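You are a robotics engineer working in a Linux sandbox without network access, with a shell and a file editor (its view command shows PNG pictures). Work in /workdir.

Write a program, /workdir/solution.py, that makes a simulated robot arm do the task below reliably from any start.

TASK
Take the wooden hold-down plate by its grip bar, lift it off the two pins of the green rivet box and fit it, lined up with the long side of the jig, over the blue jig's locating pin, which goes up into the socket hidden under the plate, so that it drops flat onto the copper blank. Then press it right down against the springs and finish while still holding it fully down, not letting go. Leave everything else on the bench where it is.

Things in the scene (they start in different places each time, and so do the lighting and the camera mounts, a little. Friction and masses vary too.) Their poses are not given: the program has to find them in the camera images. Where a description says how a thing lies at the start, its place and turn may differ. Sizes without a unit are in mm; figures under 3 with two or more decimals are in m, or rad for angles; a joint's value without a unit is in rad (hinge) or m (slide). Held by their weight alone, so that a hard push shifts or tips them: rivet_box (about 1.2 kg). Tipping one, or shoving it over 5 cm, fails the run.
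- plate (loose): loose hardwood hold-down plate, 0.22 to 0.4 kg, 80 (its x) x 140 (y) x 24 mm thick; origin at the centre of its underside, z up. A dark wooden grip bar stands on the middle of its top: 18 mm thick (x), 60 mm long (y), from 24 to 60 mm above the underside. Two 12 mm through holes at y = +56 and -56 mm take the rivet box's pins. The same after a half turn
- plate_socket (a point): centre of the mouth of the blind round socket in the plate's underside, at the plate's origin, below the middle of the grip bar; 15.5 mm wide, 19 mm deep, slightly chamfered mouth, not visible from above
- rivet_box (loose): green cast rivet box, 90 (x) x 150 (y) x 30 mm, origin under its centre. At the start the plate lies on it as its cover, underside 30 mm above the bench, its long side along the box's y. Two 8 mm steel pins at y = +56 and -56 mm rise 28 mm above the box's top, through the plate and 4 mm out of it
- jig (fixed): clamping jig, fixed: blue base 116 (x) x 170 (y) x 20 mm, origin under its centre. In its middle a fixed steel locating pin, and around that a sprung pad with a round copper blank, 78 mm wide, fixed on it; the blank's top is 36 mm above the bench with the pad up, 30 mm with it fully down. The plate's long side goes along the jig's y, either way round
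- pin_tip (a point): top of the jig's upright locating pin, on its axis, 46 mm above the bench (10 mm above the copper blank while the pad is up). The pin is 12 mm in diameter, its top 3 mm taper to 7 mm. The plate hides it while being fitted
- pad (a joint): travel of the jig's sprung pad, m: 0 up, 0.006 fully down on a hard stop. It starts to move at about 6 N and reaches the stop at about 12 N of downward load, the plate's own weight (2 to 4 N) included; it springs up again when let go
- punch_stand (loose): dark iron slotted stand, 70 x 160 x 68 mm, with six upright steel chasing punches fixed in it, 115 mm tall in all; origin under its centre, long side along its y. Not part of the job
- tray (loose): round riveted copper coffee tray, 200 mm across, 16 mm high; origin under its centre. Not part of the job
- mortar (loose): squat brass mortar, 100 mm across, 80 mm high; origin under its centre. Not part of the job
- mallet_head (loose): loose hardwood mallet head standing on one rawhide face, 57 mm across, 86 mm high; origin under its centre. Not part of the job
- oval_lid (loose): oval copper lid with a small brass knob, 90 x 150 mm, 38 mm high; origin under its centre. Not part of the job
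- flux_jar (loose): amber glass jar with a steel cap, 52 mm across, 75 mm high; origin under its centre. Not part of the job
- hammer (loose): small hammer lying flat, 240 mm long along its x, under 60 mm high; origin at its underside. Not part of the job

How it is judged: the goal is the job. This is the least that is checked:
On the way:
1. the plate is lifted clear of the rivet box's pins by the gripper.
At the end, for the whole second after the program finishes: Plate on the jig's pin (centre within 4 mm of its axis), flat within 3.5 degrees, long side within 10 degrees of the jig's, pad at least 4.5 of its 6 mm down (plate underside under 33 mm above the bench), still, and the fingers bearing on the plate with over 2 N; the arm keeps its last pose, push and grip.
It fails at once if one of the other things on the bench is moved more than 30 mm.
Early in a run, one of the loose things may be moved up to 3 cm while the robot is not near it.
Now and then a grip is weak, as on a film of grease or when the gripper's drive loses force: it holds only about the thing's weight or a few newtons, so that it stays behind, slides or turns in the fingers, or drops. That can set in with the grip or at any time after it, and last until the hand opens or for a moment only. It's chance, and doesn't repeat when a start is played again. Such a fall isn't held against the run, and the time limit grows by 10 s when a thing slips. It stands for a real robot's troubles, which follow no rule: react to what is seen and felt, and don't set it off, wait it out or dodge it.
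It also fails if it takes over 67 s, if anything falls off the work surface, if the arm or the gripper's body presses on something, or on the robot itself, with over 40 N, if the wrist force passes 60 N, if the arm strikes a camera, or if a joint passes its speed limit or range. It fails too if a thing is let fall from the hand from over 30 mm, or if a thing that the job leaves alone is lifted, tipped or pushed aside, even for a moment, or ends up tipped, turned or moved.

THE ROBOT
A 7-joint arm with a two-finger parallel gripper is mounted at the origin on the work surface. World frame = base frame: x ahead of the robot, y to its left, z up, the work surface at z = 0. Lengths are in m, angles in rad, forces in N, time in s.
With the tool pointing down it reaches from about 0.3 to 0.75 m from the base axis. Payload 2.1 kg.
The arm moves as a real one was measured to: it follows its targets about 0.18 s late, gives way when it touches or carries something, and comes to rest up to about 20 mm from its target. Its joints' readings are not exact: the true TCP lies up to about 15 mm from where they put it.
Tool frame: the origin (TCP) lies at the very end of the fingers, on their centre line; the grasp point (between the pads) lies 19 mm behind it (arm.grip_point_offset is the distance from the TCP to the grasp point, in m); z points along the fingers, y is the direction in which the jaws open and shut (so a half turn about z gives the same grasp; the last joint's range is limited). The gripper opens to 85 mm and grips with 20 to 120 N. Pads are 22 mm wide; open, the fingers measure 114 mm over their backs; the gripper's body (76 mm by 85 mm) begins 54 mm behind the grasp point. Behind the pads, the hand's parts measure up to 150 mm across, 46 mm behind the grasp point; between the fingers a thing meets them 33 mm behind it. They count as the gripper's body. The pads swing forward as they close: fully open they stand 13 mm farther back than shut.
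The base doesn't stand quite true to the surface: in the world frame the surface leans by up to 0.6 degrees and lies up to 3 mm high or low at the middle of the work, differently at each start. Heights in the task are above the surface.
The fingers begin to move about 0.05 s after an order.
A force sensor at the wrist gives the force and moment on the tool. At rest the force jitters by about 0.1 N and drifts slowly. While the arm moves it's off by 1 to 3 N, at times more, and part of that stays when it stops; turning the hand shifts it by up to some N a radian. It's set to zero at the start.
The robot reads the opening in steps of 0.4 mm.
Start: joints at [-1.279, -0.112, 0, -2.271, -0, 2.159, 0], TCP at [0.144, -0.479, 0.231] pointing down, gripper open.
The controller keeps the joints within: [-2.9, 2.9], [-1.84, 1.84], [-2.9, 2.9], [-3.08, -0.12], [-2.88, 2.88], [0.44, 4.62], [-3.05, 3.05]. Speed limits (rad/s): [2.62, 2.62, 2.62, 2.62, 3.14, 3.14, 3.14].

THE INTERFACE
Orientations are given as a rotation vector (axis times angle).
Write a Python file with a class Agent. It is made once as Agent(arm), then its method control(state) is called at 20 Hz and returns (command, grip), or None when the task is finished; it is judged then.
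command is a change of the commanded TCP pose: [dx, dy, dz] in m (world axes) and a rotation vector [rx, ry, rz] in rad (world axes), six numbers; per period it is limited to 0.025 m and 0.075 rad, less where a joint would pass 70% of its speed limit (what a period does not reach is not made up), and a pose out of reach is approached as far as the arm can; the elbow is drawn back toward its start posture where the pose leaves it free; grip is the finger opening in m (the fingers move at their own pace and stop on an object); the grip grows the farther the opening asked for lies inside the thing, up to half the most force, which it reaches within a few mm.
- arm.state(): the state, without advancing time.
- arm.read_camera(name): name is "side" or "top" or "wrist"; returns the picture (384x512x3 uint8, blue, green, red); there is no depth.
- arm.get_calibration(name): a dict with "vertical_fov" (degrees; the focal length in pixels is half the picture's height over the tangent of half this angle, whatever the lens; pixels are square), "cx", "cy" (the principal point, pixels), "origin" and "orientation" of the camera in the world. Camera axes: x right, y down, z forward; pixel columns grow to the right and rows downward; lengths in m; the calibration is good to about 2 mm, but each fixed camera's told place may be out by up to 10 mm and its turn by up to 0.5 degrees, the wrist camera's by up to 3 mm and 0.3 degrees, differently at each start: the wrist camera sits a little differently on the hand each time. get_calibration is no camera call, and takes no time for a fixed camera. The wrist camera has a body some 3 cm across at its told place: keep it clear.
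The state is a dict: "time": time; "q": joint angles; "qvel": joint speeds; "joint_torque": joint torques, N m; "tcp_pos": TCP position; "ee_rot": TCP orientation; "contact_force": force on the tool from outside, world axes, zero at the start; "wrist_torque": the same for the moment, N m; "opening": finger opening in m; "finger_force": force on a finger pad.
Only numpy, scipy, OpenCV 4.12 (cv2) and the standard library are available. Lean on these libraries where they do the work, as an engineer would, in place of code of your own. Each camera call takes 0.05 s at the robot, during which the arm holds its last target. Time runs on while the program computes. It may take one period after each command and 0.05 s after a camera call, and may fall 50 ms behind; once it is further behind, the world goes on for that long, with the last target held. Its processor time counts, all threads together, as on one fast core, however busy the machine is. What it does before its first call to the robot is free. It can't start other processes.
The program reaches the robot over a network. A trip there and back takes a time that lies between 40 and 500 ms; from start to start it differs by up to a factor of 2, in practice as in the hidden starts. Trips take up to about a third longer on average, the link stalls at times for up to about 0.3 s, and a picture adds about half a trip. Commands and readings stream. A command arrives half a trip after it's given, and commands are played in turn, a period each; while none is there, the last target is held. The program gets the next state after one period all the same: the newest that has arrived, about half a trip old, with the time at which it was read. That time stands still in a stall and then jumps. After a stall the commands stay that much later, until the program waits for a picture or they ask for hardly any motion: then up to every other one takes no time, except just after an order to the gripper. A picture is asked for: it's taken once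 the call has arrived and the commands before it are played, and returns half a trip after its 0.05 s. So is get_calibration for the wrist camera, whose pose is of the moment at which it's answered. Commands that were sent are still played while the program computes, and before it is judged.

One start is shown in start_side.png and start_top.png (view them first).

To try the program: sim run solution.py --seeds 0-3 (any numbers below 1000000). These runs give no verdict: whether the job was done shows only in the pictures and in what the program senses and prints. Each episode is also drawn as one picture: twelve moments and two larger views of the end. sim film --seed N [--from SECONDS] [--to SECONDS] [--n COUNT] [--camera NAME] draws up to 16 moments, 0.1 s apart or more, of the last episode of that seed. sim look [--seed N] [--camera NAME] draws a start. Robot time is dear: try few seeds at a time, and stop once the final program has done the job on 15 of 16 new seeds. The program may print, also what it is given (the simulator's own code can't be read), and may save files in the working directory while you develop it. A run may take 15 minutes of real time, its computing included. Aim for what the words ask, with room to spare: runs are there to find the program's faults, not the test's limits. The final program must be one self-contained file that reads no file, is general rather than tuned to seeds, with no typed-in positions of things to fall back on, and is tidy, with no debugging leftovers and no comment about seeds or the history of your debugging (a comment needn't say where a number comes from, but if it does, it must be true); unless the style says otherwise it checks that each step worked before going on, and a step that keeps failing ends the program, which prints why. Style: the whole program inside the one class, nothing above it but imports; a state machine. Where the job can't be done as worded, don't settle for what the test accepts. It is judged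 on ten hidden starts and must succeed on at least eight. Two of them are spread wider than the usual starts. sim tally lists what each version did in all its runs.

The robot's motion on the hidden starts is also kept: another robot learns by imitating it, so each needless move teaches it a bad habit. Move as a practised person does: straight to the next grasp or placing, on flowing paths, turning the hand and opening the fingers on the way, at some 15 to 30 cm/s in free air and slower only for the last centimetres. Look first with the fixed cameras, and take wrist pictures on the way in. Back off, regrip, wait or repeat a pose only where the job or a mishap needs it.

View /workdir/start_side.png

View /workdir/start_top.png

```bash
cd /workdir; ls -la; sim --help; sim run --help; sim look --help; sim film --help; nproc; python3 -c "import cv2,scipy,numpy;print(cv2.__version__,scipy.__version__,numpy.__version__)"
```

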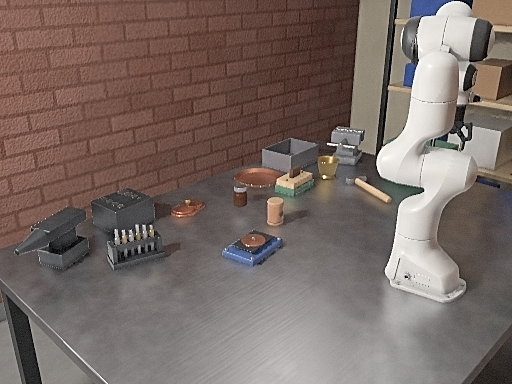

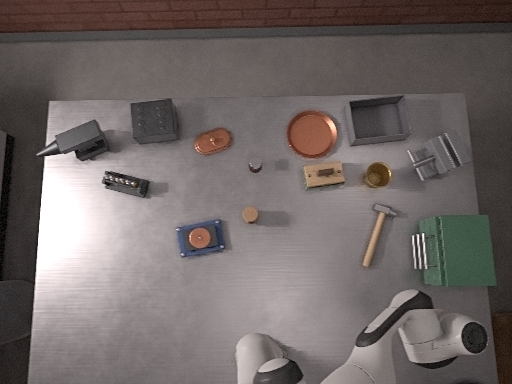

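```text
total 580
drwxr-xr-x  3 agent agent   4096 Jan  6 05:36 .
drwxr-xr-x 23 root  root    4096 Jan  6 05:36 ..
drwxr-xr-x  2 agent agent   4096 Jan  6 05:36 pics
-rw-r--r--  1 agent agent 318053 Jan  1  1970 start_side.png
-rw-r--r--  1 agent agent 258231 Jan  1  1970 start_top.png
usage: sim [-h] {run,look,film,tally} ...

positional arguments:
  {run,look,film,tally}

options:
  -h, --help            show this help message and exit
usage: sim run [-h] [--seeds SEEDS] [--film] program

positional arguments:
  program

options:
  -h, --help     show this help message and exit
  --seeds SEEDS
  --film
usage: sim look [-h] [--seed SEED] [--camera CAMERA]

options:
  -h, --help       show this help message and exit
  --seed SEED
  --camera CAMERA
usage: sim film [-h] [--seed SEED] [--from START] [--to STOP] [--n N]
                [--camera CAMERA]

options:
  -h, --help       show this help message and exit
  --seed SEED
  --from START
  --to STOP
  --n N
  --camera CAMERA
4
4.12.0 1.16.1 2.3.5
```

```bash
cd /workdir; for s in 0 1 2 3 4 5; do sim look --seed $s --camera top; done; sim look --seed 0 --camera wrist;  sim look --seed 0; ls pics; sim tally
```

```text
picture: /workdir/pics/look_1.png
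picture: /workdir/pics/look_2.png
picture: /workdir/pics/look_3.png
picture: /workdir/pics/look_4.png
picture: /workdir/pics/look_5.png
picture: /workdir/pics/look_6.png
picture: /workdir/pics/look_7.png
picture: /workdir/pics/look_8.png
look_1.png
look_2.png
look_3.png
look_4.png
look_5.png
look_6.png
look_7.png
look_8.png
no runs yet
```

```bash
cd /workdir; python3 -c "
import cv2,numpy as np
I=[cv2.imread(f'pics/look_{i}.png') for i in range(1,9)]
print([i.shape for i in I])
I=[cv2.resize(i,(640,480)) for i in I]
cv2.imwrite('m.png',np.vstack([np.hstack(I[0:3]),np.hstack(I[3:6])]))"
```

View /workdir/m.png

View /workdir/pics/look_7.png

```text
[(384, 512, 3), (384, 512, 3), (384, 512, 3), (384, 512, 3), (384, 512, 3), (384, 512, 3), (384, 512, 3), (384, 512, 3)]
```

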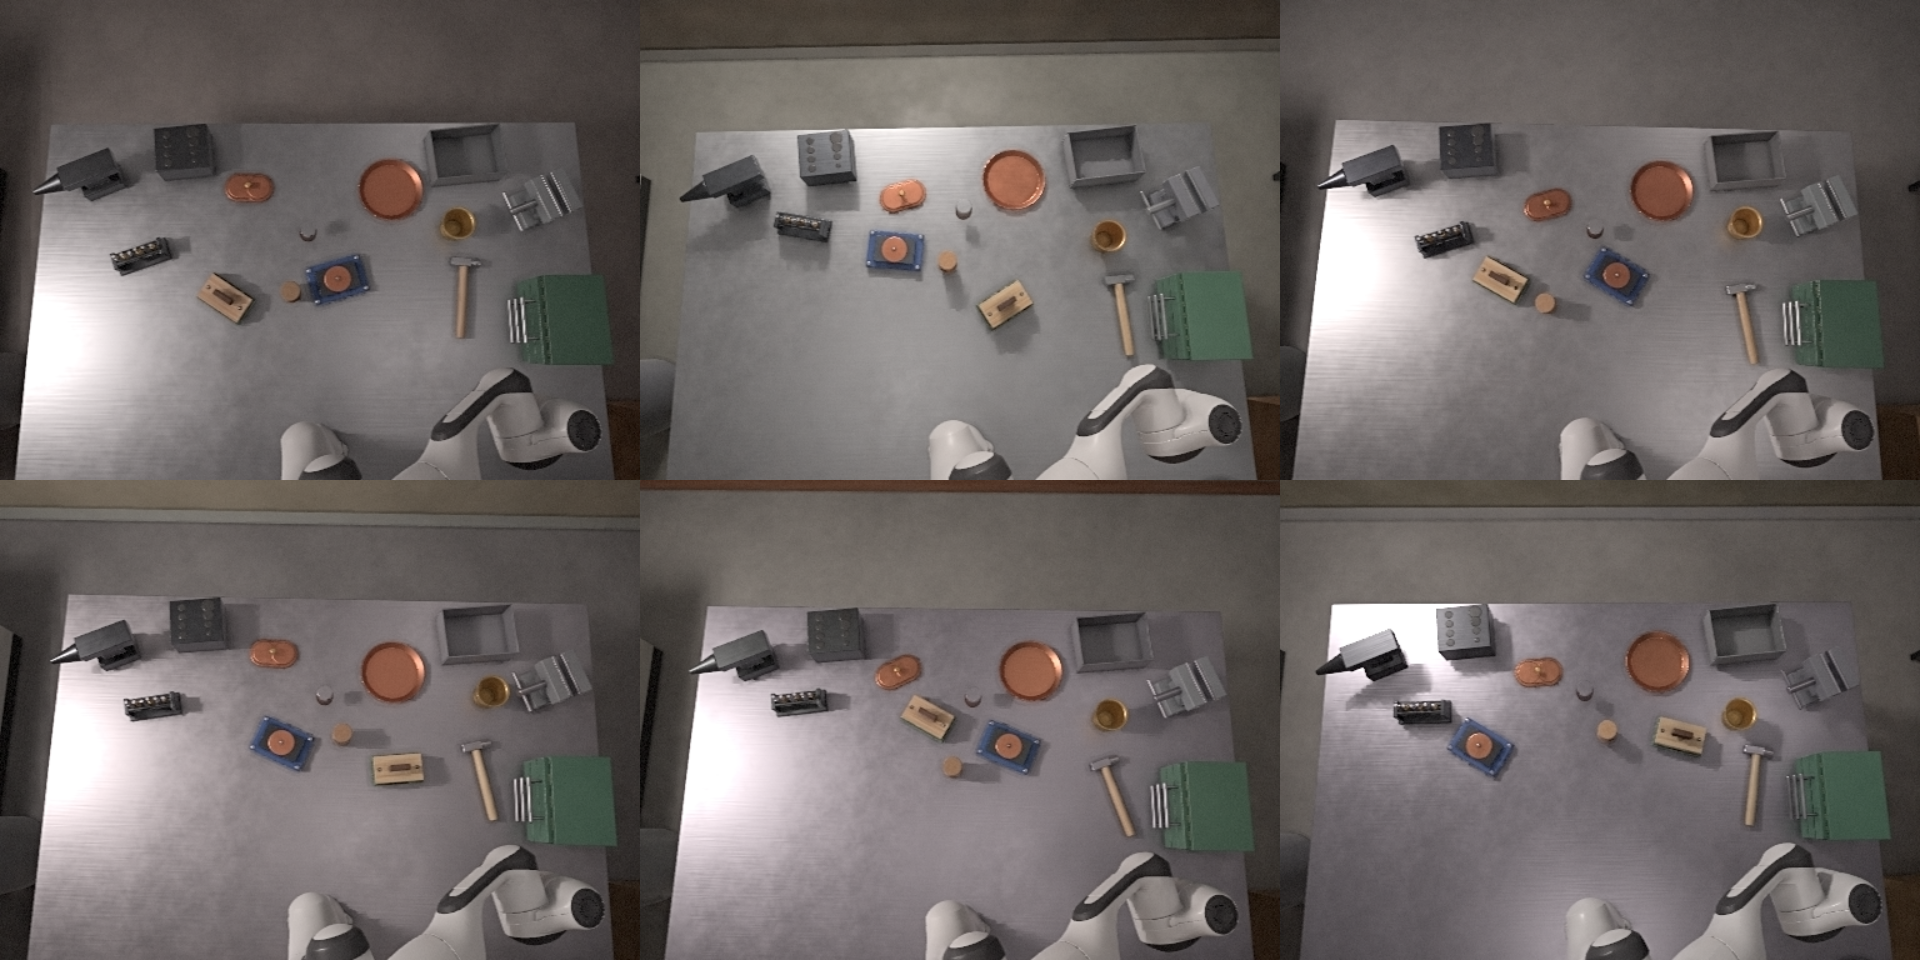

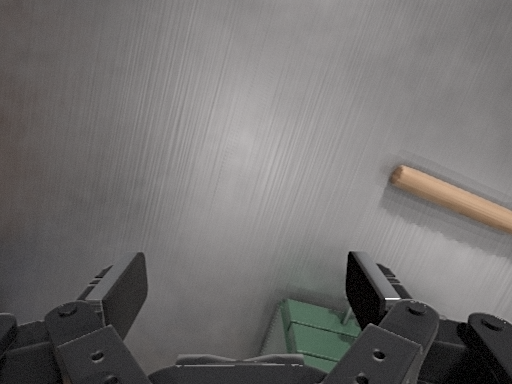

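```bash
cd /workdir; mkdir -p d; cat > probe0.py <<'E'
import numpy as np, cv2, pickle, time, os
class Agent:
    def __init__(s, arm):
        s.arm=arm; s.n=0
    def control(s, st):
        a=s.arm
        print(st)
        out={}
        for c in ('top','side','wrist'):
            t=a.state()['time']
            im=a.read_camera(c); t1=a.state()['time']; cal=a.get_calibration(c); t2=a.state()['time']
            print(c,cal,t,t1,t2); out[c]=(im,cal)
        out['st']=st
        pickle.dump(out,open('d/p0_%d.pkl'%len(os.listdir('d')),'wb'))
        print(a.grip_point_offset, [x for x in dir(a) if x[0]!='_'])
        return None
E
sim run probe0.py --seeds 0-1; ls d pics
```

```text
seed 0: ran (1.87 s)
  peaks (forces smoothed over 0.04 s; joint_speed as a share of its limit): {'wrist_N': 0.07, 'joint_speed': 0.0}
  printed:
    {'time': 0.0, 'q': array([-1.27902388e+00, -1.08367504e-01,  4.56215982e-05, -2.27152486e+00,
           -1.04009509e-07,  2.15909738e+00,  4.50859614e-05]), 'qvel': array([-0.00204548, -0.00011935, -0.00135835,  0.00085575,  0.00122335,
            0.00344017,  0.0002689 ]), 'joint_torque': array([ -0.0435435 , -27.20618988,  -0.17899555,  23.28545767,
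             0.6659189 ,   2.52299604,   0.03291368]), 'tcp_pos': array([ 0.14365563, -0.47822662,  0.22936285]), 'ee_rot': array([-2.51882962,  1.8734683 ,  0.00511807]), 'contact_force': array([0., 0., 0.]), 'wrist_torque': array([-0.00234568, -0.00151728, -0.00352828]), 'finger_force': 0.0, 'opening': 0.085536}
    top {'vertical_fov': 51.561480914406644, 'cx': 250.15499943685003, 'cy': 196.50688378208835, 'origin': array([ 3.13410863e-01, -1.44183099e-03,  1.51087438e+00]), 'orientation': array([-2.11031504,  2.1328211 , -0.19449483])} 0.0 0.125 0.125
    side {'vertical_fov': 40.87034978132944, 'cx': 255.50222758127353, 'cy': 194.7234664288811, 'origin': array([-0.59076039,  1.22546782,  0.7950912 ]), 'orientation': array([-0.89195874,  2.16539052, -1.41743456])} 0.125 0.2667 0.2667
    wrist {'vertical_fov': 59.75419688598231, 'cx': 255.99216972705193, 'cy': 192.70260583263166, 'origin': array([ 0.12816034, -0.41121598,  0.37117101]), 'orientation': array([2.83861729, 0.41841833, 0.05764985])} 0.2667 0.45 0.525
    0.0187 ['IKError', 'get_calibration', 'grip_point_offset', 'read_camera', 'state']
seed 1: ran (1.82 s)
  peaks (forces smoothed over 0.04 s; joint_speed as a share of its limit): {'wrist_N': 0.06, 'joint_speed': 0.0}
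  printed:
    {'time': 0.0, 'q': array([-1.27899484e+00, -1.08337318e-01,  5.28666321e-06, -2.27155046e+00,
            8.04782556e-06,  2.15917316e+00, -1.20211503e-05]), 'qvel': array([-0.0016382 ,  0.00021733,  0.00195068,  0.00198575,  0.00102447,
            0.0023525 ,  0.00042221]), 'joint_torque': array([  0.21610273, -27.29108963,   0.1076132 ,  23.26177131,
             0.67263839,   2.51739855,   0.03273954]), 'tcp_pos': array([ 0.14365429, -0.47823456,  0.22934281]), 'ee_rot': array([-2.51887087,  1.87341776,  0.00508233]), 'contact_force': array([0., 0., 0.]), 'wrist_torque': array([ 0.00348174, -0.00796607,  0.00235684]), 'finger_force': 0.0, 'opening': 0.085536}
    top {'vertical_fov': 51.561480914406644, 'cx': 250.15499943685003, 'cy': 196.50688378208835, 'origin': array([0.30334639, 0.01988726, 1.52830711]), 'orientation': array([-2.09990936,  2.1432901 , -0.19110896])} 0.0 0.1083 0.1083
    side {'vertical_fov': 40.87034978132944, 'cx': 255.50222758127353, 'cy': 194.7234664288811, 'origin': array([-0.5845529 ,  1.24422773,  0.80921807]), 'orientation': array([-0.85063637,  2.17864388, -1.40555402])} 0.1083 0.2583 0.2583
    wrist {'vertical_fov': 59.75419688598231, 'cx': 255.99216972705193, 'cy': 192.70260583263166, 'origin': array([ 0.1281574 , -0.41121744,  0.37117297]), 'orientation': array([2.83861815, 0.41841875, 0.05764957])} 0.2583 0.4167 0.4833
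    0.0187 ['IKError', 'get_calibration', 'grip_point_offset', 'read_camera', 'state']
2 run
d:
p0_0.pkl
p0_1.pkl

pics:
look_1.png
look_2.png
look_3.png
look_4.png
look_5.png
look_6.png
look_7.png
look_8.png
```

```bash
cd /workdir; python3 -c "
import pickle,numpy as np,cv2
from scipy.spatial.transform import Rotation as R
np.set_printoptions(precision=4,suppress=True)
for i in (0,1):
    d=pickle.load(open(f'd/p0_{i}.pkl','rb'));st=d['st'];c=d['wrist'][1]
    Re=R.from_rotvec(st['ee_rot']);print(Re.as_matrix())
    print(Re.inv().apply(c['origin']-st['tcp_pos']));print((Re.inv()*R.from_rotvec(c['orientation'])).as_matrix())
d=pickle.load(open('d/p0_0.pkl','rb'))
cv2.imwrite('m.png',cv2.resize(d['top'][0][100:300,100:420],None,fx=4,fy=4,interpolation=cv2.INTER_CUBIC))
"
```

View /workdir/m.png

```text
[[ 0.2877 -0.9577 -0.0012]
 [-0.9577 -0.2877  0.0039]
 [-0.004  -0.     -1.    ]]
[-0.0692 -0.0044 -0.1416]
[[-0.0009  0.9614  0.2751]
 [-1.     -0.0009 -0.0001]
 [ 0.0001 -0.2751  0.9614]]
[[ 0.2876 -0.9577 -0.0012]
 [-0.9577 -0.2877  0.0039]
 [-0.0041  0.     -1.    ]]
[-0.0692 -0.0044 -0.1415]
[[-0.0009  0.9614  0.2751]
 [-1.     -0.0009 -0.0001]
 [ 0.0001 -0.2751  0.9614]]
```

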